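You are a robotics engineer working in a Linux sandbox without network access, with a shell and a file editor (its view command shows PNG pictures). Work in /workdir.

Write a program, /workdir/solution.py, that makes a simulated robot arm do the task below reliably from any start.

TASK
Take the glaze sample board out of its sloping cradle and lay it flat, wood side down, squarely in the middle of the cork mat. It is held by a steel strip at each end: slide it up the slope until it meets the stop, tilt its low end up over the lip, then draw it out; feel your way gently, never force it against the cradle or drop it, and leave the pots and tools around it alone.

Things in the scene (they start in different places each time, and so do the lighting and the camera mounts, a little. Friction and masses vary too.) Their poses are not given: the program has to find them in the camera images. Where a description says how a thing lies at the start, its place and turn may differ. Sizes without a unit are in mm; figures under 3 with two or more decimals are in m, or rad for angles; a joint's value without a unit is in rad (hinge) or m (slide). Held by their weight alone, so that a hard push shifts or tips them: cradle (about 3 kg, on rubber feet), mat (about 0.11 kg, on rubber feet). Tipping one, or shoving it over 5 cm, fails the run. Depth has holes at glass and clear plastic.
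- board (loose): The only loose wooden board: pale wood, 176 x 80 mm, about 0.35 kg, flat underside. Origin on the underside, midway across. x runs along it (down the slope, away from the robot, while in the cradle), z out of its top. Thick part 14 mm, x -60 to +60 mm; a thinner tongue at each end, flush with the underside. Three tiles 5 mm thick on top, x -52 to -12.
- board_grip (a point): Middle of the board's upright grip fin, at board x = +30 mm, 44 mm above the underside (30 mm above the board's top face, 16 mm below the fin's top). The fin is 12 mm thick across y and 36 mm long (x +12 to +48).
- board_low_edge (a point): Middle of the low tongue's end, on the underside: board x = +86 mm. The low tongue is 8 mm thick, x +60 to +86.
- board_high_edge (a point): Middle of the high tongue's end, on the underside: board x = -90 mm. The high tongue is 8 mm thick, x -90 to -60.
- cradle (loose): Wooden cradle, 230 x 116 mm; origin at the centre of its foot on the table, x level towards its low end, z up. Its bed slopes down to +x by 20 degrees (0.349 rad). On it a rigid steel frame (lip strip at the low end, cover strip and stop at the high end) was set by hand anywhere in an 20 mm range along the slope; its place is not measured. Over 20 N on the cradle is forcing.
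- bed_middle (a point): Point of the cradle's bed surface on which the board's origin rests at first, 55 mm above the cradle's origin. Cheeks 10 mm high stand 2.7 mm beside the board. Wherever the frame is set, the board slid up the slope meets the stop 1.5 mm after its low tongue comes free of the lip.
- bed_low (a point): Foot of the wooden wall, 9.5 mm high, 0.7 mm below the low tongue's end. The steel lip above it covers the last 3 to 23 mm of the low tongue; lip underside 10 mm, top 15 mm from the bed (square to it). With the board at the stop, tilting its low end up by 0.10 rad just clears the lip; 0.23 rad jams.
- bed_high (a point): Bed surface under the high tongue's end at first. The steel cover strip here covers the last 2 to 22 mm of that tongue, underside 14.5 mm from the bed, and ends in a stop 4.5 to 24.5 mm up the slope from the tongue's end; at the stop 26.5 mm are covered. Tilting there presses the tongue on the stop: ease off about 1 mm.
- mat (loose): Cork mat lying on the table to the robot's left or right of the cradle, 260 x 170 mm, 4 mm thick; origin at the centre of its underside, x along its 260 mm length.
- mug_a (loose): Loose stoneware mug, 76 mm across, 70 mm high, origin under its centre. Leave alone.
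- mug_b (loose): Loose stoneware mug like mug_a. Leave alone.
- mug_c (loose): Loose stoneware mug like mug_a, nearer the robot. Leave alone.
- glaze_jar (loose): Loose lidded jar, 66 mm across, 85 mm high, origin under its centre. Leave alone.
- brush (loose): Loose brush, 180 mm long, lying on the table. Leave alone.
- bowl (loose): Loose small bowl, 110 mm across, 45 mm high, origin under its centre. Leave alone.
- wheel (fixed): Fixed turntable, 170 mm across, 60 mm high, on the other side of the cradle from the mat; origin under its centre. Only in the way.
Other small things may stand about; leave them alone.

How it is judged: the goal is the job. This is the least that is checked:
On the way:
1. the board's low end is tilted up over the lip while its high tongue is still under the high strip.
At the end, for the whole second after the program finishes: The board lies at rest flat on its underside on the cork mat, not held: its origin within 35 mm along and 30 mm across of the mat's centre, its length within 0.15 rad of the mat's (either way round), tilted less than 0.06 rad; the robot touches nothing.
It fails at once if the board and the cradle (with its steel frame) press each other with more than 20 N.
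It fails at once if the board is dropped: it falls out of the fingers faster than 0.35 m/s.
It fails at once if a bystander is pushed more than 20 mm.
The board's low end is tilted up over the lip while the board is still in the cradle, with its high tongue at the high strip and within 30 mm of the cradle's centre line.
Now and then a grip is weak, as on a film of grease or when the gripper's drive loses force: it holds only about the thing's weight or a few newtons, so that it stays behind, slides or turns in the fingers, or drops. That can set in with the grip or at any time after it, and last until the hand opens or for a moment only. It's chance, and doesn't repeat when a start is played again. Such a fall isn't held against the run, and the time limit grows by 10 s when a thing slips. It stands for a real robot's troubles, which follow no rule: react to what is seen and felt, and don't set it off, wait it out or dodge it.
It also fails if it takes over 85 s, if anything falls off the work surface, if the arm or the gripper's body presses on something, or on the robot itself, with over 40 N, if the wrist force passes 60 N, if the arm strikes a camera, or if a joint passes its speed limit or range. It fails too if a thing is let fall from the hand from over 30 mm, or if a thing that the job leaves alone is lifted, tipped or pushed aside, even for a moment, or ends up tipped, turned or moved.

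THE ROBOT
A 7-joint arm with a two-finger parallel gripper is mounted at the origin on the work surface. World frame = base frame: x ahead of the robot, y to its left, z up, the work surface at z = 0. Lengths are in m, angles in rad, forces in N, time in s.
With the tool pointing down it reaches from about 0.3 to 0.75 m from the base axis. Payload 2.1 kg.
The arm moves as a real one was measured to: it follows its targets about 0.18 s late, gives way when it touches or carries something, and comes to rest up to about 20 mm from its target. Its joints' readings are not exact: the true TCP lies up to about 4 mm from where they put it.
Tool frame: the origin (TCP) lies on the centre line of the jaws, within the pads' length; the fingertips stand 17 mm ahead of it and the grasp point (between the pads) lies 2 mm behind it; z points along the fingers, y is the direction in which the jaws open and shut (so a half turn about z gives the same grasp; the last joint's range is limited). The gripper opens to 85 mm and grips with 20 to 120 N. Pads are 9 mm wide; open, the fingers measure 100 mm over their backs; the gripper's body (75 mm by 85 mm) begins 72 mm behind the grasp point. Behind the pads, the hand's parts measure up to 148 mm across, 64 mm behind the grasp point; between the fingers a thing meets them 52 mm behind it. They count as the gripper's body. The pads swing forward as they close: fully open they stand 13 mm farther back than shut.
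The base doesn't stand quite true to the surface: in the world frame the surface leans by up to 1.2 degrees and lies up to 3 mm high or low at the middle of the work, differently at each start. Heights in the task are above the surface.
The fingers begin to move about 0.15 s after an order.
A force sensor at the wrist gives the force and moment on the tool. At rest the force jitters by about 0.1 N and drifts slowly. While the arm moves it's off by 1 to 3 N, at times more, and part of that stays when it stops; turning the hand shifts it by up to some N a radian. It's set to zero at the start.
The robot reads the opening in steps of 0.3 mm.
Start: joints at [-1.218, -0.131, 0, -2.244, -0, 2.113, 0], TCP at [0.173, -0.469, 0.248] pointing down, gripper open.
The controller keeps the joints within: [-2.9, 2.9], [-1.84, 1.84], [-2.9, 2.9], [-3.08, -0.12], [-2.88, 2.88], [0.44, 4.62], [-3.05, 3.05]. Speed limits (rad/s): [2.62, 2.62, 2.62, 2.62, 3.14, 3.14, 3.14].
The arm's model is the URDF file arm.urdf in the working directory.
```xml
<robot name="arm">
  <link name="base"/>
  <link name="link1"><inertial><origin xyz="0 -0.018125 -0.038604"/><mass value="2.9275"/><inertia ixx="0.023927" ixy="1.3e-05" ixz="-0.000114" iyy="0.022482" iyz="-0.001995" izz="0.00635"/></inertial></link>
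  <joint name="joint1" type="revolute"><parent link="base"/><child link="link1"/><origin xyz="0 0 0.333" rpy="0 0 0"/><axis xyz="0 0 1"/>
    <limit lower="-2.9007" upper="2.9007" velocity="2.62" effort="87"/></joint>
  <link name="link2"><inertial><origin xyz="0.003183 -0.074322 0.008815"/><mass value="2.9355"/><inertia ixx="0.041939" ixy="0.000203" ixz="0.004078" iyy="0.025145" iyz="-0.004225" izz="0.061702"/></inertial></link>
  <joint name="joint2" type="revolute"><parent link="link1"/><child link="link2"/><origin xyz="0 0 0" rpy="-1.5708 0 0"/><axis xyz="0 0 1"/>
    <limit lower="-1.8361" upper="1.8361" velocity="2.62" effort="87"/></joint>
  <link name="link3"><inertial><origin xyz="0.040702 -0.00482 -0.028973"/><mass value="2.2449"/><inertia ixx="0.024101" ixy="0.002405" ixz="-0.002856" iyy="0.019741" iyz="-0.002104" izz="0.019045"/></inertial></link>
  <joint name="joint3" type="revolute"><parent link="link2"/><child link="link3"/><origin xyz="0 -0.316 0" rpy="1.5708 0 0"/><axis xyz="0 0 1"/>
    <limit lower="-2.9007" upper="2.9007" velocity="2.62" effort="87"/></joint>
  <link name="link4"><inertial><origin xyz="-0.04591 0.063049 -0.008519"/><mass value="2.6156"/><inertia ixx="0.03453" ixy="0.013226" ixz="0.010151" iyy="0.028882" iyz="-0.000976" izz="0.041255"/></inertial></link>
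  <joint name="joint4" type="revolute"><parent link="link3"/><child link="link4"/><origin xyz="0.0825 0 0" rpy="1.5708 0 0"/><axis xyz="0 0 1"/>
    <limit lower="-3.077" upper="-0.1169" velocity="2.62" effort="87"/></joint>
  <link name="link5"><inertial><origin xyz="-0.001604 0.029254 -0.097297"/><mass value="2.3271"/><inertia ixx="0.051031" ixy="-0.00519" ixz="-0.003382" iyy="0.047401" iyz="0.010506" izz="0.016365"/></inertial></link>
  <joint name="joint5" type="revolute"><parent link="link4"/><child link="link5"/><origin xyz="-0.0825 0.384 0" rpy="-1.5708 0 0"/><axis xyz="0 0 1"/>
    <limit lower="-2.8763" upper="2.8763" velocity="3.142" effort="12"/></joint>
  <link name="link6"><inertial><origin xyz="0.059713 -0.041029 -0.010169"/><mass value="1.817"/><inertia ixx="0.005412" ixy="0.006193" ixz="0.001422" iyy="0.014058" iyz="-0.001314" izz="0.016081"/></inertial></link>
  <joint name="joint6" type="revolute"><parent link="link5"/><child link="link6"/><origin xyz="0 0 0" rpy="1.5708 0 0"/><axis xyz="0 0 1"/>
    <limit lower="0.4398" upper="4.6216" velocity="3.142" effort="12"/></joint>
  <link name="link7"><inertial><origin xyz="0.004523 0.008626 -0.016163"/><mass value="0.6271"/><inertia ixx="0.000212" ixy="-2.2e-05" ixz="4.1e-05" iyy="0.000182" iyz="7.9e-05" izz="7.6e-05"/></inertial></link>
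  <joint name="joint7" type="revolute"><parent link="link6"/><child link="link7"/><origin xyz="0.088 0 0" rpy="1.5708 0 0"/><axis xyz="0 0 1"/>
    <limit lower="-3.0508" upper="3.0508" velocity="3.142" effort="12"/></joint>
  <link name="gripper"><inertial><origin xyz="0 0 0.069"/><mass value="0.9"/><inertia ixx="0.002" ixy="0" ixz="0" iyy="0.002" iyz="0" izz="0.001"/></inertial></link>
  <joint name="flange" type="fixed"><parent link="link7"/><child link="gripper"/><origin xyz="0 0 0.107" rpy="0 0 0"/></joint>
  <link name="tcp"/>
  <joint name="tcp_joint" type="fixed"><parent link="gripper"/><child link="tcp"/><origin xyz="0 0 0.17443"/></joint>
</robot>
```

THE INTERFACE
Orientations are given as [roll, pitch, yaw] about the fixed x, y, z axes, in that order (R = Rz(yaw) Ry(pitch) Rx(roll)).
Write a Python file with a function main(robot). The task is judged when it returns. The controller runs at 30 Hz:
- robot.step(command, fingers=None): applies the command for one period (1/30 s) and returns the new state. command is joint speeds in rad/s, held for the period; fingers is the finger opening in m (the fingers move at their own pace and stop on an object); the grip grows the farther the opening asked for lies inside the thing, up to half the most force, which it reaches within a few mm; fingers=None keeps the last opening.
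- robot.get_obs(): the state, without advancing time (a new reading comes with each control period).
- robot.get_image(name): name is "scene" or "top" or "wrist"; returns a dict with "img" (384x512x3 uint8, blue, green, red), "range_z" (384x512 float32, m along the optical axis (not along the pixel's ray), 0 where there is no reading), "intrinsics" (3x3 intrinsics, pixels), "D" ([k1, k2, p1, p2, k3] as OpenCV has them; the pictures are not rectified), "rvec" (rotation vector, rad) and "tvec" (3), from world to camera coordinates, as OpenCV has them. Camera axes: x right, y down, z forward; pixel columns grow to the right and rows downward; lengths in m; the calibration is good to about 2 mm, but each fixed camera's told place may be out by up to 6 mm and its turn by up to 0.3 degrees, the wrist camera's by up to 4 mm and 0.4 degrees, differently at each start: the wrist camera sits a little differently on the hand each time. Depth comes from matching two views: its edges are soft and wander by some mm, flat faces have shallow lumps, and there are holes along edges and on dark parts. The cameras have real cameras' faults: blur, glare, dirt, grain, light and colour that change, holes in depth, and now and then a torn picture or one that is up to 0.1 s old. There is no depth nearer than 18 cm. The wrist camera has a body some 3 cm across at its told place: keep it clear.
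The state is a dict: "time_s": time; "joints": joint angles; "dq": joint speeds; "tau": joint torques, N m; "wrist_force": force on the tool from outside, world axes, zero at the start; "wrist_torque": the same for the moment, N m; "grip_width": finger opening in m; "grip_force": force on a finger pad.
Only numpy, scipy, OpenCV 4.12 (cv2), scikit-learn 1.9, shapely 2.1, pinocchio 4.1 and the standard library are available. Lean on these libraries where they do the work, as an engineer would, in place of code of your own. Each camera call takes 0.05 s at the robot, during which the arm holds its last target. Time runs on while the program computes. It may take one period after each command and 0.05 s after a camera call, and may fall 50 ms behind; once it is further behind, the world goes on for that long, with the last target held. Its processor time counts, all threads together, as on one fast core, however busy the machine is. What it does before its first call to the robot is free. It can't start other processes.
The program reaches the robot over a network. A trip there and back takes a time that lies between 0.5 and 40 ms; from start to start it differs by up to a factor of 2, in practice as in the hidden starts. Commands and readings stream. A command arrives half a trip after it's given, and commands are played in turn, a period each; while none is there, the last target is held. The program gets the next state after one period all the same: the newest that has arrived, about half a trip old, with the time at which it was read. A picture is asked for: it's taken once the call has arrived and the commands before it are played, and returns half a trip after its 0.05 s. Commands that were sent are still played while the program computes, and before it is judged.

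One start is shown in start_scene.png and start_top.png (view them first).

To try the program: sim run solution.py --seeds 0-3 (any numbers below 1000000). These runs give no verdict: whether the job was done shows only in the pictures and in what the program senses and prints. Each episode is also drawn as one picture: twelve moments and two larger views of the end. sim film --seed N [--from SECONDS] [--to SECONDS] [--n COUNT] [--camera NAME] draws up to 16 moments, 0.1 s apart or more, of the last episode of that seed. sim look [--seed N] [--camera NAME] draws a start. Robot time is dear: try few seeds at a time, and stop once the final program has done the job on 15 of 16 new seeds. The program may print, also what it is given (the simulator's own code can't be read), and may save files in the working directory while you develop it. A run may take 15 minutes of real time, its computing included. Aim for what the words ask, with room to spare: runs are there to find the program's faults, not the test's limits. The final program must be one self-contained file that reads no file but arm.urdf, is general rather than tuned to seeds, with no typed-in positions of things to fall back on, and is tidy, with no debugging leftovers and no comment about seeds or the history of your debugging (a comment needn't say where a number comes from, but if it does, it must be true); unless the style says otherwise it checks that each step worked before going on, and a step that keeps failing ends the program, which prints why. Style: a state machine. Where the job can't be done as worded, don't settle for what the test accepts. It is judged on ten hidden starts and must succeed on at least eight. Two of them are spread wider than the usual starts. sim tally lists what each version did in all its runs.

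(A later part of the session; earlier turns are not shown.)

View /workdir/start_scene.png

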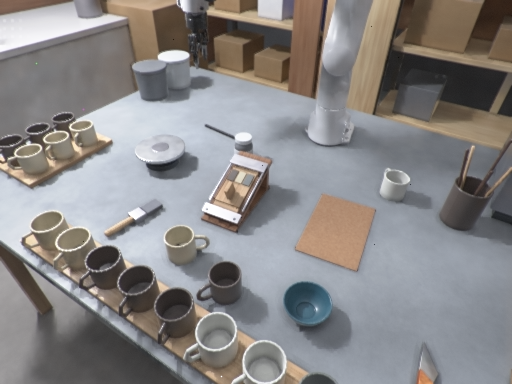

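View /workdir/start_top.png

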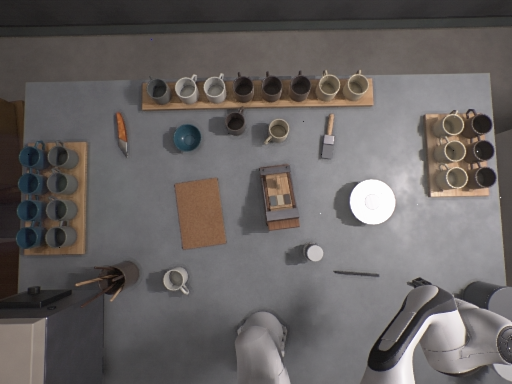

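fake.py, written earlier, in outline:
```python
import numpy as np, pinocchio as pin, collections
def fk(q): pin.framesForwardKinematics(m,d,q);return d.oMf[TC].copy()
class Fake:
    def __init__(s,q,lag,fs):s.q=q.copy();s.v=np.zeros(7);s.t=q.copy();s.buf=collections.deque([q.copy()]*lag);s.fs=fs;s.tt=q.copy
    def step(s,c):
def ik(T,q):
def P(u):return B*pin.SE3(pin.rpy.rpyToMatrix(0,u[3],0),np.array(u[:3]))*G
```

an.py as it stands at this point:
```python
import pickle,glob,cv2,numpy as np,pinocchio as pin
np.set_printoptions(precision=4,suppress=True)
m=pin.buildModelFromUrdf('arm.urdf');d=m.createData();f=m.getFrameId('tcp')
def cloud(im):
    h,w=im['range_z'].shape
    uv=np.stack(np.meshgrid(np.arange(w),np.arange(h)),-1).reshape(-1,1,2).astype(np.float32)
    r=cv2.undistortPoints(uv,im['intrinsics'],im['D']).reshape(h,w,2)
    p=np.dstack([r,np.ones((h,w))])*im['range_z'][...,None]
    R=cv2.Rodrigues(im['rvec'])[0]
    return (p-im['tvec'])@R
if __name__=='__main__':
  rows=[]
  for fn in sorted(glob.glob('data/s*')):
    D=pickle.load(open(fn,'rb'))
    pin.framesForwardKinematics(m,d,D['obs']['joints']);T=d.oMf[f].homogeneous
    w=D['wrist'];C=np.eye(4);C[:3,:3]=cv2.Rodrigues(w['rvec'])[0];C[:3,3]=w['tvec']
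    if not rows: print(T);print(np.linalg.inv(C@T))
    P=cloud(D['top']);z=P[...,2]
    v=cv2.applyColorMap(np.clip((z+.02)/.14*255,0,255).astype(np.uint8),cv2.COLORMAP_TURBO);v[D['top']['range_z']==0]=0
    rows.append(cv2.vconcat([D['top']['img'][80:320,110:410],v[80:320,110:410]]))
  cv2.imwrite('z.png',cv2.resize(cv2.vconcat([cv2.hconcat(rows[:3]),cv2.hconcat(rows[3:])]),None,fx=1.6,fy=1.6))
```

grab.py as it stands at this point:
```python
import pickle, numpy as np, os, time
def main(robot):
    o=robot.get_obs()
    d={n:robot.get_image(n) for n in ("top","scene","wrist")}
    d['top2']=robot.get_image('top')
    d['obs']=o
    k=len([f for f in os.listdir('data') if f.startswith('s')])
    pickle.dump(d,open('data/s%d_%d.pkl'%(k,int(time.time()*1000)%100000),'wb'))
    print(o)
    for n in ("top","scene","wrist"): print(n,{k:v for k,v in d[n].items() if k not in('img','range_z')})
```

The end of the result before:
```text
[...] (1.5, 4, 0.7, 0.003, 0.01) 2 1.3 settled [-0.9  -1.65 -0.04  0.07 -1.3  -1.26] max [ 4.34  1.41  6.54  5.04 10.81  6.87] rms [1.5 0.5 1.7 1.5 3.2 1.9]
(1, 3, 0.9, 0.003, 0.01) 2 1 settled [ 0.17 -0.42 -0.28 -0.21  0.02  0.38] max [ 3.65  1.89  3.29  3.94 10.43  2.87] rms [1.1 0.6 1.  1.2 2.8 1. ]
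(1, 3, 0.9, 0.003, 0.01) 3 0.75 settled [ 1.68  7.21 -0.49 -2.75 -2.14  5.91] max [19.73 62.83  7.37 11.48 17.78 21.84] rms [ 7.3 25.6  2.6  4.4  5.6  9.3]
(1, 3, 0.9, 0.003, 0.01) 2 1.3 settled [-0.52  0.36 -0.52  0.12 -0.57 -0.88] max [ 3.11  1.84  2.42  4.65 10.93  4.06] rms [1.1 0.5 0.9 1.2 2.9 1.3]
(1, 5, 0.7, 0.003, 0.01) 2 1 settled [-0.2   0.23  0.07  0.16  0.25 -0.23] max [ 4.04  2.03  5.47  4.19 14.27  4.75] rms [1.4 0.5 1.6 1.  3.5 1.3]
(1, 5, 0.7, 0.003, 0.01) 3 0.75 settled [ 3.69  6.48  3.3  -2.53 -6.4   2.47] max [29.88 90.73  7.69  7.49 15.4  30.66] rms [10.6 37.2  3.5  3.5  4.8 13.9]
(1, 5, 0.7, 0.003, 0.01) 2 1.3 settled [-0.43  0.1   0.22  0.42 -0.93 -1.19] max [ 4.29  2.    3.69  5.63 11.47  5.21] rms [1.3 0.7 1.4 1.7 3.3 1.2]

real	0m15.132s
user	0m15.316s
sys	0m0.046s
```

```bash
cd /workdir; cat > t2.py <<'E'
from fake import *
for p in [(.3,2,.85,.003,.01),(.3,1.5,.85,.003,.004),(0,1.5,.9,.003,.004),(.4,1.5,.75,.002,.004),(.3,1.5,1,.004,.005),(.4,1.5,.85,.005,.004)]:
    for lag,fs in((2,1),(3,.7),(4,1),(2,1.3)):
        E=run(*p,lag,fs);print(p,lag,fs,'settled',E[seg==1][-1],'max',abs(E[seg>1]).max(0),'rms',E[seg>1].std(0).round(1))
E
python3 t2.py
python3 - <<'E'
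import sys;sys.path.insert(0,'/workdir')
from an import *
D=pickle.load(open('/workdir/data/e_5764.pkl','rb'));B=D['B'];im=D['ims'][2][0]
P=(cloud(im)-B[:3,3])@B[:3,:3];p=P[(im['range_z']>0)&(abs(P[...,2]-.03)<.02)&(abs(P[...,1])<.07)&(abs(P[...,0])<.13)]*1e3
k=(p[:,0]>-52)&(p[:,0]<-28)
for y in np.arange(-64,64,2): 
  s=k&(abs(p[:,1]-y)<1);print(y,np.median(p[s,2]).round(1) if s.any() else '-',end=' | ')
print()
k=abs(p[:,1]-26)<6
for y in np.arange(-130,130,2): 
  s=k&(abs(p[:,0]-y)<1);print(y,np.median(p[s,2]).round(1) if s.any() else '-',end=' | ')
E
```

```text
(0.3, 2, 0.85, 0.003, 0.01) 2 1 settled [-0.1   0.27 -1.05  0.39 -0.48 -1.53] max [2.86 1.24 1.83 3.29 5.13 3.88] rms [0.7 0.4 0.6 1.  1.3 1.4]
(0.3, 2, 0.85, 0.003, 0.01) 3 0.7 settled [-0.27 -0.03 -0.31 -0.11 -0.58 -0.31] max [2.74 1.16 2.54 3.97 8.35 2.94] rms [0.8 0.4 0.6 1.1 1.6 1. ]
(0.3, 2, 0.85, 0.003, 0.01) 4 1 settled [ 0.7  -0.48 -0.53 -0.67 -4.76 -1.74] max [4.88 2.03 2.98 4.22 7.69 4.35] rms [1.5 0.6 0.9 1.2 2.5 1.3]
(0.3, 2, 0.85, 0.003, 0.01) 2 1.3 settled [ 0.36  0.01 -0.52  0.11 -1.06 -1.16] max [4.83 1.9  1.45 5.91 5.85 6.86] rms [1.4 0.6 0.6 1.8 1.7 1.7]
(0.3, 1.5, 0.85, 0.003, 0.004) 2 1 settled [-0.18  0.23 -0.51  0.77  1.49 -1.1 ] max [3.21 0.96 1.78 2.69 6.   3.43] rms [1.1 0.3 0.6 1.3 1.8 0.8]
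(0.3, 1.5, 0.85, 0.003, 0.004) 3 0.7 settled [-0.01  0.04 -1.24  0.23 -0.2  -0.81] max [2.74 1.18 3.03 4.36 7.77 2.7 ] rms [1.  0.4 0.8 1.1 1.7 0.9]
(0.3, 1.5, 0.85, 0.003, 0.004) 4 1 settled [-0.25 -0.85 -0.81 -0.31 -0.62  0.35] max [4.64 1.3  1.66 2.49 7.77 3.76] rms [1.5 0.5 0.7 1.  1.9 0.9]
(0.3, 1.5, 0.85, 0.003, 0.004) 2 1.3 settled [ 0.28  0.06 -0.23  0.35 -0.45 -1.32] max [5.47 1.64 1.92 5.58 5.82 7.67] rms [1.8 0.5 0.7 1.7 2.  2. ]
(0, 1.5, 0.9, 0.003, 0.004) 2 1 settled [-0.17  0.2  -0.69  0.48  1.29 -0.55] max [4.22 0.99 1.81 2.34 4.42 2.4 ] rms [1.2 0.3 0.6 1.  1.5 0.8]
(0, 1.5, 0.9, 0.003, 0.004) 3 0.7 settled [-0.7   0.13 -0.89  0.63 -0.01 -1.89] max [2.23 1.   1.91 2.86 6.73 4.28] rms [0.7 0.4 0.5 0.9 1.4 1.3]
(0, 1.5, 0.9, 0.003, 0.004) 4 1 settled [ 0.38 -0.75 -0.39 -0.74 -4.48 -1.23] max [5.25 1.14 1.22 3.   6.98 3.12] rms [1.6 0.5 0.5 1.1 2.3 0.9]
(0, 1.5, 0.9, 0.003, 0.004) 2 1.3 settled [ 0.31  0.19 -0.48  0.02 -1.3  -1.05] max [6.79 1.82 2.72 6.07 3.96 7.64] rms [1.8 0.5 0.8 1.8 1.7 1.9]
(0.4, 1.5, 0.75, 0.002, 0.004) 2 1 settled [ 0.55  0.09 -0.41  0.07 -0.99 -0.95] max [3.34 1.62 1.58 3.46 6.59 4.49] rms [1.1 0.4 0.6 1.1 2.  1.2]
(0.4, 1.5, 0.75, 0.002, 0.004) 3 0.7 settled [ 0.16  0.28 -1.06  0.19 -0.66 -1.06] max [2.77 1.23 3.   3.71 9.08 2.69] rms [1.1 0.4 0.9 1.  1.9 0.9]
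(0.4, 1.5, 0.75, 0.002, 0.004) 4 1 settled [-0.65 -0.75 -0.48 -0.44 -0.44  0.77] max [5.28 1.23 1.35 3.59 5.4  4.5 ] rms [1.3 0.5 0.5 1.2 1.4 1.2]
(0.4, 1.5, 0.75, 0.002, 0.004) 2 1.3 settled [ 1.   -0.02 -0.07 -0.15 -2.86 -1.67] max [6.71 1.83 2.67 6.28 6.77 7.89] rms [2.1 0.6 1.  2.1 2.7 2. ]
(0.3, 1.5, 1, 0.004, 0.005) 2 1 settled [ 0.2   0.36 -0.75  0.72  0.28 -1.81] max [2.44 0.96 1.88 2.89 5.93 3.56] rms [0.9 0.4 0.6 1.2 1.4 1. ]
(0.3, 1.5, 1, 0.004, 0.005) 3 0.7 settled [-0.1   0.27 -1.06  0.51  1.8  -0.13] max [2.77 1.58 2.56 4.2  8.46 6.65] rms [1.  0.5 0.9 2.  2.2 2.7]
(0.3, 1.5, 1, 0.004, 0.005) 4 1 settled [-0.83 -0.57 -0.67  0.32  0.99 -0.19] max [3.33 1.24 3.11 3.68 8.1  3.11] rms [1.2 0.5 0.7 0.8 2.1 0.9]
(0.3, 1.5, 1, 0.004, 0.005) 2 1.3 settled [ 0.2   0.11 -0.74  0.43  0.25 -1.03] max [4.64 1.63 1.8  4.19 5.65 5.19] rms [1.3 0.5 0.6 1.5 1.6 1.3]
(0.4, 1.5, 0.85, 0.005, 0.004) 2 1 settled [ 0.19  0.04 -0.27  0.64  1.14 -0.97] max [3.55 1.08 1.2  2.4  4.26 3.05] rms [0.8 0.4 0.4 1.1 1.4 0.8]
(0.4, 1.5, 0.85, 0.005, 0.004) 3 0.7 settled [-0.15 -0.07 -0.42  0.49  0.37 -1.08] max [2.35 1.12 2.36 3.86 7.19 2.38] rms [0.9 0.3 0.8 1.  1.6 0.9]
(0.4, 1.5, 0.85, 0.005, 0.004) 4 1 settled [-0.21 -0.77 -1.16 -0.65 -0.9   1.08] max [4.57 1.44 2.01 2.19 5.67 3.54] rms [1.2 0.5 0.6 0.9 1.6 1. ]
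(0.4, 1.5, 0.85, 0.005, 0.004) 2 1.3 settled [ 0.04  0.15 -0.43  0.8   1.22 -1.34] max [6.04 1.71 1.88 5.42 4.36 6.85] rms [1.6 0.5 0.7 1.5 1.6 1.7]
-64 27.8 | -62 21.3 | -60 16.9 | -58 15.3 | -56 23.1 | -54 22.3 | -52 22.4 | -50 18.3 | -48 27.8 | -46 27.1 | -44 28.6 | -42 28.2 | -40 27.7 | -38 29.4 | -36 28.4 | -34 28.4 | -32 27.5 | -30 29.2 | -28 28.5 | -26 27.8 | -24 28.2 | -22 27.7 | -20 28.3 | -18 28.8 | -16 25.0 | -14 28.0 | -12 28.9 | -10 28.0 | -8 27.2 | -6 28.3 | -4 28.3 | -2 26.5 | 0 27.2 | 2 28.1 | 4 23.9 | 6 26.6 | 8 28.2 | 10 28.0 | 12 26.6 | 14 28.3 | 16 27.7 | 18 25.9 | 20 28.5 | 22 27.0 | 24 28.6 | 26 25.5 | 28 27.8 | 30 22.9 | 32 22.2 | 34 21.3 | 36 17.2 | 38 15.0 | 40 15.2 | 42 15.6 | 44 27.3 | 46 28.6 | 48 25.8 | 50 22.9 | 52 17.4 | 54 - | 56 - | 58 - | 60 - | 62 - | 
-130 - | -128 - | -126 - | -124 - | -122 - | -120 - | -118 - | -116 13.2 | -114 14.9 | -112 14.8 | -110 14.8 | -108 15.6 | -106 14.9 | -104 15.3 | -102 15.1 | -100 15.1 | -98 17.8 | -96 21.5 | -94 27.6 | -92 31.4 | -90 33.2 | -88 33.3 | -86 33.2 | -84 33.2 | -82 33.3 | -80 32.9 | -78 33.1 | -76 32.8 | -74 32.8 | -72 33.1 | -70 33.8 | -68 33.2 | -66 33.3 | -64 33.4 | -62 33.0 | -60 33.2 | -58 27.0 | -56 22.6 | -54 22.5 | -52 22.1 | -50 22.7 | -48 22.6 | -46 22.9 | -44 22.8 | -42 24.0 | -40 27.2 | -38 28.6 | -36 28.7 | -34 29.7 | -32 32.5 | -30 33.4 | -28 32.8 | -26 33.2 | -24 32.0 | -22 33.2 | -20 32.7 | -18 32.2 | -16 33.3 | -14 32.3 | -12 32.8 | -10 33.1 | -8 32.7 | -6 32.5 | -4 32.3 | -2 32.3 | 0 26.3 | 2 32.3 | 4 31.8 | 6 29.0 | 8 28.2 | 10 27.0 | 12 27.6 | 14 27.6 | 16 28.0 | 18 27.8 | 20 26.5 | 22 27.0 | 24 25.8 | 26 27.0 | 28 26.9 | 30 25.5 | 32 24.7 | 34 24.9 | 36 25.1 | 38 24.9 | 40 24.4 | 42 26.4 | 44 27.4 | 46 26.7 | 48 26.9 | 50 26.0 | 52 25.3 | 54 25.2 | 56 27.1 | 58 25.0 | 60 25.0 | 62 25.5 | 64 24.5 | 66 24.5 | 68 24.1 | 70 24.3 | 72 23.6 | 74 27.4 | 76 25.7 | 78 21.4 | 80 19.0 | 82 20.2 | 84 15.1 | 86 16.5 | 88 16.1 | 90 14.5 | 92 17.4 | 94 21.8 | 96 25.3 | 98 28.7 | 100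 28.5 | 102 28.8 | 104 29.1 | 106 28.8 | 108 28.7 | 110 29.5 | 112 29.6 | 114 30.3 | 116 29.6 | 118 28.4 | 120 28.5 | 122 25.7 | 124 24.1 | 126 - | 128 17.7 |
```

```bash
cd /workdir; cat > solution.py <<'E'
"""Take the glaze sample board out of its cradle and lay it on the cork mat.

A state machine. The top camera finds cradle and mat roughly, the wrist camera measures
them closely, and the board is moved through the cradle by feel. Poses are pin.SE3, in the
world frame unless said otherwise; units are m, rad, N and s.
"""
from collections import Counter, deque, namedtuple

import cv2
import numpy as np
import pinocchio as pin
from scipy import ndimage
from scipy.optimize import least_squares
from sklearn.cluster import DBSCAN

DT = 1 / 30

# The board, in its own frame.
HIGH_END, LOW_END, HALF_WIDTH = -0.090, 0.086, 0.040
THICK_HALF, TONGUE_TOP, BOARD_TOP, TILE_TOP, FIN_TOP = 0.060, 0.008, 0.014, 0.019, 0.060
TILE_X, TILE_PITCH, TILE_HALF = (-0.052, -0.012), 0.026, 0.011
GRIP_POINT = np.array([0.030, 0.0, 0.044])
FIN_THICKNESS = 0.012
BOARD_WEIGHT, BOARD_COM = 3.4, np.array([-0.002, 0.0, 0.010])

# The cradle and the mat.
SLOPE, BED_HEIGHT = 0.349, 0.055
COVER_DEPTH, COVER_TOP = 0.0265, 0.0195
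TILT = 0.155
MAT_SIZE, MAT_THICKNESS = (0.260, 0.170), 0.004

OPENING = 0.045


class Trouble(Exception):
    """A step did not work; the message says why."""


def pose(xyz=(0, 0, 0), rpy=(0, 0, 0)):
    return pin.SE3(pin.rpy.rpyToMatrix(*map(float, rpy)), np.array(xyz, float))


def rpy_of(frame):
    return pin.rpy.matrixToRpy(frame.rotation)


def coordinates(frame):
    return np.r_[frame.translation, rpy_of(frame)]


def to_local(frame, points):
    return (points - frame.translation) @ frame.rotation


def to_world(frame, points):
    return points @ frame.rotation.T + frame.translation


def frame_on(origin, normal, along):
    """The frame with z along normal and x as near to along as it can be."""
    z = normal / np.linalg.norm(normal)
    y = np.cross(z, along)
    y /= np.linalg.norm(y)
    return pin.SE3(np.column_stack([np.cross(y, z), y, z]), np.array(origin, float))


def blend(a, b, share):
    turn = pin.exp3(share * pin.log3(b.rotation @ a.rotation.T))
    return pin.SE3(turn @ a.rotation, a.translation + share * (b.translation - a.translation))


def smooth_shares(duration):
    s = np.linspace(0, 1, max(2, round(duration / DT)) + 1)[1:]
    return s * s * (3 - 2 * s)


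# ---------------------------------------------------------------- seeing

class View:
    """One picture with its calibration."""

    def __init__(self, shot):
        self.image, self.depth = shot["img"], shot["range_z"]
        self.matrix, self.distortion = shot["intrinsics"], shot["D"]
        self.camera = pin.SE3(cv2.Rodrigues(shot["rvec"])[0], np.ravel(shot["tvec"])).inverse()

    def rays(self, pixels):
        flat = cv2.undistortPoints(pixels.astype(np.float32).reshape(-1, 1, 2), self.matrix, self.distortion)
        return np.c_[flat.reshape(-1, 2), np.ones(len(pixels))]

    def points(self):
        rows, columns = np.nonzero(self.depth > 0)
        if len(rows) == 0:
            return np.zeros((0, 3))
        return to_world(self.camera, self.rays(np.c_[columns, rows]) * self.depth[rows, columns, None])

    def project(self, points):
        local = to_local(self.camera, points)
        x, y = np.moveaxis(local[..., :2] / local[..., 2:], -1, 0)
        k1, k2, p1, p2, k3 = self.distortion
        r2 = x * x + y * y
        radial = 1 + r2 * (k1 + r2 * (k2 + r2 * k3))
        bent = np.stack([x * radial + 2 * p1 * x * y + p2 * (r2 + 2 * x * x),
                         y * radial + 2 * p2 * x * y + p1 * (r2 + 2 * y * y)], -1)
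        return (bent * np.diag(self.matrix)[:2] + self.matrix[:2, 2]).astype(np.float32)

    def sample(self, layer, points):
        """Values of an image layer at a 2-D array of points."""
        return cv2.remap(layer, self.project(points), None, cv2.INTER_LINEAR, borderMode=cv2.BORDER_REPLICATE)


def fit_plane(points, tolerances):
    """Centre and upward normal of the plane through most of the points."""
    inside = points
    for tolerance in (*tolerances, np.inf):
        centre = inside.mean(0)
        normal = np.linalg.eigh(np.cov(inside.T))[1][:, 0]
        inside = points[np.abs((points - centre) @ normal) < tolerance]
    return centre, normal * np.sign(normal[2])


def find_table(points):
    """A frame on the work surface, under the robot's base."""
    reach = np.hypot(points[:, 0], points[:, 1])
    near = points[(points[:, 0] > 0.2) & (reach < 0.85) & (np.abs(points[:, 2]) < 0.035)]
    if len(near) < 2000:
        raise Trouble("the table is not seen")
    centre, normal = fit_plane(near[::4], (0.012, 0.006, 0.004, 0.004))
    return frame_on([0, 0, centre @ normal / normal[2]], normal, [1, 0, 0])


class Plan:
    """The work area as a grid on the table, with the height of what stands there."""

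    CELL, CORNER, SHAPE = 0.005, np.array([0.15, -0.70]), (150, 280)

    def __init__(self, view):
        points = view.points()
        self.table = find_table(points)
        local = to_local(self.table, points)
        cells = np.round((local[:, :2] - self.CORNER) / self.CELL).astype(int)
        keep = np.all((cells >= 0) & (cells < self.SHAPE), 1)
        height = np.full(self.SHAPE, -1.0)
        np.maximum.at(height, tuple(cells[keep].T), local[keep, 2])
        nearest = ndimage.distance_transform_edt(height == -1, return_distances=False, return_indices=True)
        self.height = height[tuple(nearest)].astype(np.float32)
        self.xy = np.moveaxis(np.indices(self.SHAPE), 0, -1) * self.CELL + self.CORNER

    def best_match(self, layer, template, yaws):
        """Pose on the table where template(x, y) fits the layer best, and its correlation."""
        x, y = (np.indices((65, 65)) - 32) * self.CELL
        padded = cv2.copyMakeBorder(layer, 32, 32, 32, 32, cv2.BORDER_CONSTANT, value=0)
        best = (-1, None)
        for yaw in yaws:
            c, s = np.cos(yaw), np.sin(yaw)
            values, mask = template(c * x + s * y, c * y - s * x)
            kernel = (mask * (values - values[mask].mean())).astype(np.float32)
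            mask = mask.astype(np.float32)
            total, squares = (cv2.matchTemplate(a, mask, cv2.TM_CCORR) for a in (padded, padded ** 2))
            spread = np.maximum(squares - total ** 2 / mask.sum(), 0.1 * np.sum(kernel ** 2))
            score = cv2.matchTemplate(padded, kernel, cv2.TM_CCORR) / np.sqrt(spread * np.sum(kernel ** 2))
            cell = np.unravel_index(score.argmax(), score.shape)
            if score[cell] > best[0]:
                best = (score[cell], self.table * pose([*self.xy[cell], 0], [0, 0, yaw]))
        return best[1], best[0]

    def find_bed(self):
        """Rough pose of the board at rest in the cradle."""
        def ramp(x, y):
            inside = (np.abs(x) < 0.115) & (np.abs(y) < 0.058)
            return inside * (BED_HEIGHT + BOARD_TOP - x * np.tan(SLOPE)), (np.abs(x) < 0.135) & (np.abs(y) < 0.08)

        foot, score = self.best_match(np.clip(self.height, 0, 0.14), ramp, np.arange(-1.2, 1.21, 0.1))
        if score < 0.7:
            raise Trouble("the cradle is not seen")
        return foot * pose([0, 0, BED_HEIGHT], [0, SLOPE, 0])

    def find_mat(self, view):
        """Rough pose of the mat's top face: a flat orange rectangle."""
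        def rectangle(x, y):
            beyond = np.maximum(np.abs(x) - MAT_SIZE[0] / 2, np.abs(y) - MAT_SIZE[1] / 2)
            return 0.15 * (beyond < 0), beyond < 0.02

        layer = view.sample(warmth(view.image), to_world(self.table, np.dstack([self.xy, np.zeros(self.SHAPE)])))
        layer = np.clip(layer - np.median(layer), 0, 0.15) * (self.height < 0.014)
        mat, score = self.best_match(layer, rectangle, np.arange(-1.5, 1.6, 0.1))
        if score < 0.55:
            raise Trouble("the mat is not seen")
        return mat * pose([0, 0, MAT_THICKNESS])

    def tallest(self, start, end, radius):
        """Height of the tallest thing within radius of the line from start to end."""
        start, end = to_local(self.table, np.array([start, end]))[:, :2]
        way = end - start
        share = np.clip((self.xy - start) @ way / (way @ way + 1e-9), 0, 1)
        near = np.linalg.norm(self.xy - start - share[..., None] * way, axis=-1) < radius
        return float(ndimage.median_filter(self.height, 2)[near].max(initial=0))


def warmth(image):
    """How much redder than blue each pixel is, whatever its brightness."""
    image = image.astype(np.float32)
    return (image[..., 2] - image[..., 0]) / (image.sum(2) + 20)


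def snap_rectangle(view, layer, frame, half, sides, search):
    """Shift and turn frame in its plane until a rectangle's sides lie where the layer falls off.

    Returns the new frame and the share of the sides' length that was found there.
    """
    steps = np.linspace(-search, search, 41)
    found, normals = [], []
    for normal in np.array(sides, float):
        tangent = np.array([-normal[1], normal[0]])
        line = normal * half + np.linspace(-0.92, 0.92, 40)[:, None] * tangent * half
        probes = np.dstack([line[:, None] + steps[:, None] * normal, np.zeros((40, 41))])
        fall = -ndimage.gaussian_filter(view.sample(layer, to_world(frame, probes)), (0.7, 1.5), order=(0, 1))
        found.append(line + steps[fall.argmax(1), None] * normal)
        normals.append(np.tile(normal, (40, 1)))
    found, normals = np.vstack(found), np.vstack(normals)

    def misfit(p):
        local = to_local(pose([p[0], p[1], 0], [0, 0, p[2]]), np.c_[found, np.zeros(len(found))])
        return np.r_[np.sum((local[:, :2] - normals * (half + p[3])) * normals, 1), 0.1 * p[:2]]

    fit = least_squares(misfit, np.zeros(4), loss="cauchy", f_scale=search / 8, x_scale=[1, 1, 10, 1])
    share = np.mean(np.abs(fit.fun[:-2]) < search / 4)
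    return frame * pose([fit.x[0], fit.x[1], 0], [0, 0, fit.x[2]]), share


def measure_mat(view, rough):
    """The mat's top face, from a close view."""
    points = view.points()
    local = to_local(rough, points)
    on_mat = points[np.all(np.abs(local) < [0.10, 0.06, 0.025], 1)]
    if len(on_mat) < 500:
        raise Trouble("no depth on the mat")
    centre, normal = fit_plane(on_mat, (0.006, 0.003, 0.003))
    mat = frame_on(rough.translation - normal * ((rough.translation - centre) @ normal), normal, rough.rotation[:, 0])
    layer = warmth(view.image)
    for search in (0.030, 0.012):
        mat, share = snap_rectangle(view, layer, mat, np.array(MAT_SIZE) / 2, [(1, 0), (-1, 0), (0, 1), (0, -1)], search)
    if share < 0.55:
        raise Trouble("the mat's edges are not found")
    return mat


class BoardFinder:
    """Finds the board in a point cloud: guesses from its fin, then fits its top's relief."""

    CELL, FLOOR = 0.0005, 0.0105

    def __init__(self):
        x, y = (np.indices((321, 201)) - np.array([160, 100])[:, None, None]) * self.CELL
        relief = np.where((np.abs(x) < THICK_HALF) & (np.abs(y) < HALF_WIDTH), BOARD_TOP, self.FLOOR)
        across = np.abs(np.abs(np.abs(y) - TILE_PITCH / 2) - TILE_PITCH / 2)
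        relief[(x > TILE_X[0]) & (x < TILE_X[1]) & (across < TILE_HALF)] = TILE_TOP
        self.reliefs = [ndimage.gaussian_filter(relief, sigma) for sigma in (5, 2)]
        self.random = np.random.default_rng(0)

    def normals(self, points):
        """Normals of the largest planes that face more or less upward."""
        rest = points[::max(1, len(points) // 4000)]
        for _ in range(5):
            if len(rest) < 150:
                return
            corners = rest[self.random.integers(len(rest), size=(300, 3))]
            normals = np.cross(corners[:, 1] - corners[:, 0], corners[:, 2] - corners[:, 0])
            normals /= np.linalg.norm(normals, axis=1, keepdims=True) + 1e-12
            close = np.abs(rest @ normals.T - np.sum(normals * corners[:, 0], 1)) < 0.0015
            inside = close[:, np.argmax(close.sum(0) * (np.abs(normals[:, 2]) > 0.6))]
            if inside.sum() < 30:
                return
            yield fit_plane(rest[inside], (0.0015,))
            rest = rest[~inside]

    def guesses(self, points):
        """Board poses suggested by whatever looks like the fin's top."""
        for centre, normal in self.normals(points):
            height = (points - centre) @ normal
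            raised = points[np.abs(height - (FIN_TOP - BOARD_TOP - 0.002)) < 0.007]
            if len(raised) < 40:
                continue
            labels = DBSCAN(eps=0.004, min_samples=8).fit_predict(raised)
            for label in range(labels.max() + 1):
                patch = raised[labels == label]
                patch = patch[patch @ normal > np.percentile(patch @ normal, 80) - 0.003]
                if len(patch) < 40:
                    continue
                variances, axes = np.linalg.eigh(np.cov(patch.T))
                _, width, length = np.sqrt(12 * np.abs(variances))
                if 0.022 < length < 0.048 and width < 0.02:
                    for along in (axes[:, 2], -axes[:, 2]):
                        yield frame_on(patch.mean(0), normal, along) * pose([-GRIP_POINT[0], 0, -FIN_TOP])

    def fit(self, points, board):
        """Refined pose, and how well the points bear it out (0 to 1)."""
        for relief in self.reliefs:
            local = to_local(board, points)
            near_fin = (local[:, 0] > 0.004) & (local[:, 0] < 0.056) & (np.abs(local[:, 1]) < 0.012)
            local = local[np.all(np.abs(local[:, :2]) < [THICK_HALF + 0.003, HALF_WIDTH + 0.006], 1) & ~near_fin]
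            if len(local) < 1000:
                return board, 0.0
            local = local[::max(1, len(local) // 3000)]

            def misfit(p):
                moved = to_local(pose(p[:3], p[3:]), local)
                model = ndimage.map_coordinates(relief, (moved[:, :2] / self.CELL + [160, 100]).T, order=1, mode="nearest")
                return np.maximum(moved[:, 2], self.FLOOR) - model

            fit = least_squares(misfit, np.zeros(6), loss="cauchy", f_scale=0.0015,
                                x_scale=[1, 1, 1, 20, 20, 20], max_nfev=15, xtol=1e-3, ftol=1e-4)
            board = board * pose(fit.x[:3], fit.x[3:])
        good = np.abs(fit.fun) < 0.002
        on_tiles = (local[:, 0] > TILE_X[0]) & (local[:, 0] < TILE_X[1]) & (np.abs(local[:, 1]) < HALF_WIDTH)
        return board, min(good.mean(), good[on_tiles].mean() if on_tiles.sum() > 100 else 0.0)

    def find(self, view, near, radius):
        points = view.points()
        points = points[np.linalg.norm(points - near, axis=1) < radius]
        for guess in self.guesses(points):
            board, quality = self.fit(points, guess)
            if quality > 0.7:
                return self.sharpen(view, board)
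        return None

    @staticmethod
    def sharpen(view, board):
        """Improve the turn and the sideways place from the long edges in the colour picture."""
        top = pose([0, 0, BOARD_TOP])
        layer = np.log(view.image[..., 1:].mean(2, dtype=np.float32) + 5)
        face, share = snap_rectangle(view, layer, board * top, np.array([THICK_HALF, HALF_WIDTH]), [(0, 1), (0, -1)], 0.003)
        return face * top.inverse() if share > 0.7 else board


def find_stop(points, bed):
    """x of the stop in the bed's frame, from the edge of the cover strip."""
    local = to_local(bed, points)
    local = local[(np.abs(local[:, 1]) < 0.035) & (local[:, 0] > -0.098) & (local[:, 0] < -0.063)]
    on_cover = local[np.abs(local[:, 2] - COVER_TOP) < 0.002]
    if len(on_cover) < 100:
        raise Trouble("the cover strip is not seen")
    return np.percentile(on_cover[:, 0], 97) - COVER_DEPTH


class SlipWatch:
    """Tells from wrist pictures how far the held board has moved in the fingers."""

    def __init__(self, view, board):
        x, y = np.meshgrid(np.arange(-0.058, -0.004, 0.001), np.arange(-0.039, 0.0391, 0.001))
        self.camera_board = view.camera.inverse() * board
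        self.face = np.dstack([x, y, np.full_like(x, TILE_TOP)])
        self.reference = self.look(view, np.zeros(3))

    @staticmethod
    def moved(slip):
        """The board's pose in its former frame after a slip (along, up, turn about the grip)."""
        return pose(GRIP_POINT + [slip[0], 0, slip[1]], [0, slip[2], 0]) * pose(-GRIP_POINT)

    def look(self, view, slip):
        grey = np.log(view.image.mean(2, dtype=np.float32) + 5)
        detail = cv2.GaussianBlur(grey, (0, 0), 1.0) - cv2.GaussianBlur(grey, (0, 0), 4.0)
        return view.sample(detail, to_world(view.camera * self.camera_board * self.moved(slip), self.face))


# ---------------------------------------------------------------- moving

class Arm:
    """Kinematics, and a servo that takes out the soft arm's friction and sag."""

    LOWER = np.array([-2.9, -1.84, -2.9, -3.08, -2.88, 0.44, -3.05]) + 0.1
    UPPER = np.array([2.9, 1.84, 2.9, -0.45, 2.88, 4.62, 3.05]) - 0.1
    JOINT_STIFFNESS = np.array([40, 30, 50, 25, 35, 25, 10.0])
    FLANGE_STIFFNESS = np.array([400, 400, 400, 15, 15, 15.0])
    FRICTION = 0.85 * np.array([0.75, 1.2, 0.6, 1.0, 0.85, 0.45, 0.45])
    MAX_SPEED = 1.5

    def __init__(self, robot):
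        self.robot = robot
        self.model = pin.buildModelFromUrdf("arm.urdf")
        self.data = self.model.createData()
        self.tcp_id, self.flange_id = map(self.model.getFrameId, ("tcp", "gripper"))
        self.state = robot.get_obs()
        self.wanted = self.target = self.expected = np.array(self.state["joints"])
        self.underway = deque([self.wanted] * 2)
        self.integral = np.zeros(7)
        self.readings = deque(maxlen=8)
        self.zero = np.zeros(6)

    def frame(self, joints, frame_id):
        pin.framesForwardKinematics(self.model, self.data, joints)
        return self.data.oMf[frame_id].copy()

    def jacobian(self, joints, frame_id):
        return pin.computeFrameJacobian(self.model, self.data, joints, frame_id, pin.LOCAL_WORLD_ALIGNED)

    @property
    def tcp(self):
        return self.frame(self.state["joints"], self.tcp_id)

    @property
    def wanted_tcp(self):
        return self.frame(self.wanted, self.tcp_id)

    def solve(self, tcp):
        """Joints for a tool pose, with the elbow upright; None if it is out of reach."""
        joints = self.wanted
        for _ in range(60):
            now = self.frame(joints, self.tcp_id)
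            error = np.r_[tcp.translation - now.translation, pin.log3(tcp.rotation @ now.rotation.T), -joints[2]]
            if np.abs(error).max() < 1e-6:
                return joints
            jacobian = np.vstack([self.jacobian(joints, self.tcp_id), np.eye(7)[2]])
            change = np.linalg.solve(jacobian.T @ jacobian + 1e-5 * np.eye(7), jacobian.T @ error)
            joints = np.clip(joints + change * min(1, 0.2 / np.abs(change).max()), self.LOWER, self.UPPER)
        return None

    def joints_for(self, tcp):
        joints = self.solve(tcp)
        if joints is None:
            raise Trouble("a pose is out of reach")
        return joints

    def step(self, joints, fingers=None):
        """One control period towards the wanted joints."""
        measured = self.state["joints"]
        speed, self.wanted = (joints - self.wanted) / DT, joints
        error = np.clip(self.expected - measured, -0.03, 0.03)
        if np.abs(speed).max() < 0.25:
            self.integral = np.clip(self.integral + 1.5 * DT * np.clip(error, -0.01, 0.01), -0.06, 0.06)
        jacobian = self.jacobian(measured, self.flange_id)
        stiffness = np.diag(self.JOINT_STIFFNESS) + jacobian.T * self.FLANGE_STIFFNESS @ jacobian
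        friction = self.FRICTION * np.clip(np.clip(speed / 0.004, -1, 1) + error / 0.004, -1, 1)
        target = joints + 0.35 * error + self.integral + np.linalg.solve(stiffness, friction)
        command = np.clip((target - self.target) / DT, -self.MAX_SPEED, self.MAX_SPEED)
        self.target = self.target + command * DT
        before, self.state = self.state["time_s"], self.robot.step(command, fingers)
        for _ in range(int(np.clip(round((self.state["time_s"] - before) / DT), 1, 30))):
            self.underway.append(joints)
            self.expected = self.expected + 0.24 * (self.underway.popleft() - self.expected)
        self.readings.append(np.r_[self.state["wrist_force"], self.state["wrist_torque"]])

    def wait(self, duration, fingers=None):
        for _ in range(round(duration / DT)):
            self.step(self.wanted, fingers)

    def settle(self, tolerance=0.001, patience=1.5):
        self.wait(0.3)
        for _ in range(round(patience / DT)):
            offset = self.tcp.inverse() * self.wanted_tcp
            if np.linalg.norm(np.r_[offset.translation, 0.25 * pin.log3(offset.rotation)]) < tolerance:
                return
            self.step(self.wanted)

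    def swing(self, tcp, fingers=None):
        """A free move, straight in joint space."""
        start, end = self.wanted, self.joints_for(tcp)
        for share in smooth_shares(0.6 + np.abs(end - start).max() / 0.75):
            self.step(start + share * (end - start), fingers)

    def glide(self, tcp, speed, check=None, fingers=None):
        """A straight move of the tool; check() is called after each period."""
        self.joints_for(tcp)
        start = self.wanted_tcp
        offset = start.inverse() * tcp
        length = np.linalg.norm(np.r_[offset.translation, 0.25 * pin.log3(offset.rotation)])
        for share in smooth_shares(0.4 + length / speed):
            self.step(self.joints_for(blend(start, tcp, share)), fingers)
            if check:
                check()

    def tare(self):
        self.zero = np.mean(self.readings, 0)

    def wrench(self, point):
        """Force on the tool since the last tare, and its moment about a point."""
        force, moment = np.split(np.mean(list(self.readings)[-3:], 0) - self.zero, 2)
        sensor = self.frame(self.state["joints"], self.flange_id).translation
        return np.r_[force, moment + np.cross(sensor - point, force)]


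# ---------------------------------------------------------------- the job

class Job:
    """Each state is a method that does one step, checks it, and returns the next state."""

    def __init__(self, robot):
        self.robot = robot
        self.finder = BoardFinder()
        self.arm = Arm(robot)
        self.bed = None

    def run(self):
        state = self.survey
        while state:
            print(f"{self.arm.state['time_s']:5.1f} s  {state.__name__}")
            try:
                state = state()
            except Trouble as trouble:
                print(trouble)
                return

    def view(self, name="wrist"):
        return View(self.robot.get_image(name))

    def hover(self, point, yaw, height):
        """Bring the wrist camera over a point, leaning the hand as much as the reach demands."""
        for lean in (0.0, 0.15, 0.3, 0.45):
            tcp = pose(point, [0, 0, yaw]) * pose(rpy=[0, -lean, 0]) * pose([0.05, 0.02, height], [np.pi, 0, 0])
            joints = self.arm.solve(tcp)
            if joints is not None and joints[3] < -0.9:
                break
        self.arm.swing(tcp, OPENING + 0.04)
        self.arm.wait(0.6)

    def survey(self):
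        view = self.view("top")
        self.plan = Plan(view)
        self.board, self.mat = self.plan.find_bed(), self.plan.find_mat(view)
        return self.look_at_mat

    def look_at_mat(self):
        x, y, _ = self.mat.translation
        self.hover(self.mat.translation, np.arctan2(y, x) / 2, 0.21)
        rough=self.mat
        self.mat = measure_mat(self.view(), self.mat)
        print('mat',coordinates(rough),coordinates(self.mat))
        return self.look_at_board

    def look_at_board(self):
        self.hover(self.board.translation, rpy_of(self.board)[2], 0.125)
        print('rough',coordinates(self.board))
        for _ in range(3):
            view = self.view()
            board = self.finder.find(view, self.board.translation, 0.15)
            if board is None:
                raise Trouble("the board is not seen")
            print(coordinates(board), find_stop(view.points(), board))
        self.board = self.bed = board
        self.stop = find_stop(view.points(), board)
        return self.grip

    def grip(self):
        arm = self.arm
        hold = pose(GRIP_POINT, [0, -SLOPE, 0]) * pose([0, 0, -0.002], [np.pi, 0, 0])
        tcp = self.board * hold
        arm.glide(tcp * pose([0, 0, -0.05]), 0.1, fingers=OPENING)
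        arm.glide(tcp, 0.05)
        arm.settle()
        arm.tare()
        self.view()
        for opening in np.linspace(0.024, 0.008, 24):
            arm.step(arm.wanted, opening)
        arm.wait(0.6, 0.0)
        self.hold = self.board.inverse() * arm.tcp
        self.edge_hold = pose([-HIGH_END, 0, 0]) * self.hold
        self.aim = coordinates(self.bed.inverse() * arm.wanted_tcp * self.edge_hold.inverse())
        self.view()
        return self.slide

    def edge(self):
        return coordinates(self.bed.inverse() * self.arm.tcp * self.edge_hold.inverse())

    def contact(self):
        board = self.arm.tcp * self.hold.inverse()
        point = to_world(board, np.array([HIGH_END, 0, 0]))
        weight = np.array([0, 0, -BOARD_WEIGHT])
        wrench = self.arm.wrench(point) - np.r_[weight, np.cross(to_world(board, BOARD_COM) - point, weight)]
        return (wrench.reshape(2, 3) @ self.bed.rotation).ravel()

    def feel(self, speed, low, high):
        contact = self.contact()
        excess = contact - np.clip(contact, low, high)
        self.aim = self.aim + DT * (np.array(speed) + np.array([0.002, 0.0015, 0.001, 0, 0, 0]) * excess)
        self.arm.step(self.arm.joints_for(self.bed * pose(self.aim[:3], self.aim[3:]) * self.edge_hold))
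        self.n=getattr(self,'n',0)+1
        if self.n%5==0: print('%.2f'%self.arm.state['time_s'],(self.aim*1e3).round(1),(self.edge()*1e3).round(1),contact.round(2),round(self.arm.state['grip_width'],4),round(self.arm.state['grip_force'],1))
        if self.n%20==0: self.view()
        if np.linalg.norm(contact[:3]) > 13:
            raise Trouble("too much force")
        return contact

    def slide(self):
        pressed = 0
        for _ in range(240):
            contact = self.feel([-0.008, 0, 0, 0, 0, 0], [-9, -0.7, 1, -9, -9, -9], [2.5, 0.7, 4, 9, 9, 9])
            pressed = pressed + 1 if contact[0] > 5 else 0
            if pressed > 12:
                return self.tilt
        raise Trouble("no stop")

    def tilt(self):
        while self.aim[4] > -TILT:
            self.feel([-0.004, 0, 0, 0, -0.06, 0], [-9, -0.7, 0, -9, -9, -9], [2.5, 0.7, 3, 9, 9, 9])
        return self.draw

    def draw(self):
        while self.edge()[0] < self.stop + COVER_DEPTH + 0.012:
            self.feel([0.015, 0, 0.0008, 0, 0, 0], [-2, -1, -2, -9, -9, -9], [9, 1, 3, 9, 9, 9])
        return self.carry

    def carry(self):
        arm = self.arm
        arm.glide(pose([0, 0, 0.08]) * arm.wanted_tcp, 0.08)
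        self.view()
        arm.glide(self.mat * pose([0, 0, 0.14]) * self.hold, 0.15)
        self.view()
        arm.glide(self.mat * pose([0, 0, 0.02]) * self.hold, 0.1)
        arm.settle()
        self.view()
        print(arm.wrench(arm.tcp.translation))
        arm.tare()
        z = 0.02
        while arm.wrench(arm.tcp.translation)[2] < 6 and z > -0.02:
            z -= 0.012 * DT
            arm.step(arm.joints_for(self.mat * pose([0, 0, z]) * self.hold))
            print(round(z,4),coordinates(self.mat.inverse()*arm.tcp*self.hold.inverse())*1e3,arm.wrench(self.mat.translation))
        arm.wait(0.3)
        arm.wait(0.8, OPENING)
        arm.glide(arm.wanted_tcp * pose([0, 0, -0.07]), 0.1)
        self.hover(self.mat.translation, rpy_of(self.mat)[2], 0.15)
        board = self.finder.find(self.view(), self.mat.translation, 0.15)
        print(board and coordinates(self.mat.inverse() * board))


def main(robot):
    Job(robot).run()
E
cat > mkdev.py <<'E'
import sys
src=open('solution.py').read().replace('def main(robot):','def real_main(robot):')
extra=open(sys.argv[1]).read() if len(sys.argv)>1 else ''
open('dev.py','w').write(src+'''
np.set_printoptions(precision=4,suppress=True,linewidth=220)
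class Rec:
    def __init__(s,r): s.r=r;s.log=[];s.ims=[];s.o=None
    def get_obs(s): s.o=s.r.get_obs();return s.o
    def step(s,c,f=None): s.o=s.r.step(c,f);s.log.append((np.array(c),f,s.o));return s.o
    def get_image(s,n): im=s.r.get_image(n);s.ims.append((n,im,s.o));return im
'''+extra+'''
def main(robot):
    import pickle
    r=Rec(robot);job=Job(r)
    try: job.run()
    finally:
        keep={k:(v.homogeneous if isinstance(v,pin.SE3) else v) for k,v in vars(job).items() if isinstance(v,(pin.SE3,float))}
        name='data/r_%05d.pkl'%(int(abs(r.ims[0][1]['tvec'][0])*1e6)%100000)
        pickle.dump(dict(log=r.log,ims=r.ims,job=keep),open(name,'wb'));print(name)
''')
E
cat > t3.py <<'E'
from solution import *
import pickle,glob,time
np.set_printoptions(precision=4,suppress=True,linewidth=200)
for fn in sorted(glob.glob('data/s*')):
    D=pickle.load(open(fn,'rb'));t=time.process_time();v=View(D['top']);p=Plan(v)
    bm=p.best_match
    def w(*a):
        r=bm(*a);print('  score',r[1]);return r
    p.best_match=w
    print(coordinates(p.find_bed()),coordinates(p.find_mat(v)),time.process_time()-t)
D=pickle.load(open('data/e_5764.pkl','rb'));F=BoardFinder()
p=Plan(View(D['top']));m=p.find_mat(View(D['top']));print(coordinates(m))
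for im,o in D['ims']:
    v=View(im);t=time.process_time();b=F.find(v,D['B'][:3,3],.15);t=time.process_time()-t;b2,q=F.fit(v.points(),b);print(coordinates(b),coordinates(b2),q,find_stop(v.points(),b),t,coordinates(measure_mat(v,m)))
E
python3 t3.py
```

```text
  score 0.92409843
  score 0.93992394
[ 0.5545 -0.0258  0.0603  0.0164  0.3439 -0.1945] [ 0.535  -0.3201  0.0049  0.0155 -0.005  -0.2001] 0.5654798100000002
  score 0.9023221
  score 0.90058005
[ 0.5759 -0.0352  0.0461  0.0083  0.3652  0.203 ] [ 0.545   0.225  -0.0032  0.0044  0.0174  0.0001] 0.5258649800000001
  score 0.90868896
  score 0.95161647
[ 0.63   -0.0107  0.0632  0.0136  0.3463  0.2046] [ 0.595   0.3349  0.0167  0.0128 -0.0026  0.2   ] 0.52700762
  score 0.91872853
  score 0.949695
[ 0.5738 -0.0551  0.056  -0.0003  0.3292  0.0999] [ 0.5648 -0.34    0.0044  0.0017 -0.0197 -0.    ] 0.5404627199999998
  score 0.9177998
  score 0.9125222
[ 0.6007 -0.1099  0.0547 -0.006   0.3615 -0.2021] [ 0.56    0.205   0.0033 -0.003   0.0134 -0.    ] 0.5534665900000002
  score 0.9146872
  score 0.93795675
[ 0.545   0.0291  0.0561  0.018   0.3509 -0.0938] [ 0.5    -0.295  -0.0005  0.0167 -0.0032  0.2   ] 0.5431562899999998
[ 0.545   0.225  -0.0032  0.0044  0.0174  0.0001]
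[ 0.6    -0.0438  0.0533 -0.0103  0.3573  0.2137] [ 0.6001 -0.044   0.0533 -0.01    0.3573  0.2148] 0.97724399494311 -0.10441797406608798 0.6561124300000003 [ 0.5571  0.2114 -0.0013 -0.0144  0.0027  0.0076]
[ 0.6    -0.0439  0.0533 -0.0114  0.3584  0.2121] [ 0.6    -0.044   0.0533 -0.0097  0.3585  0.217 ] 0.9762169370971326 -0.10417104365814468 0.7159516699999999 [ 0.5571  0.2114 -0.0013 -0.0147  0.0039  0.0083]
[ 0.5995 -0.0437  0.0536 -0.0144  0.3557  0.2129] [ 0.5996 -0.0441  0.0536 -0.0142  0.3559  0.2139] 0.9765217391304348 -0.10390493558518171 0.6260029300000003 [ 0.5563  0.2116 -0.001  -0.0141  0.0039  0.011 ]
[ 0.5995 -0.0437  0.0536 -0.014   0.3561  0.2137] [ 0.5996 -0.044   0.0536 -0.0142  0.3562  0.212 ] 0.9755030621172354 -0.10390976496395503 0.5621307299999998 [ 0.5565  0.2117 -0.001  -0.0145  0.0034  0.0098]
[ 0.5995 -0.0437  0.0536 -0.0131  0.3565  0.2144] [ 0.5996 -0.0439  0.0536 -0.0131  0.356   0.2143] 0.9695121951219512 -0.1038084835160147 0.5798561500000012 [ 0.5562  0.2117 -0.0011 -0.0136  0.0032  0.0096]
```

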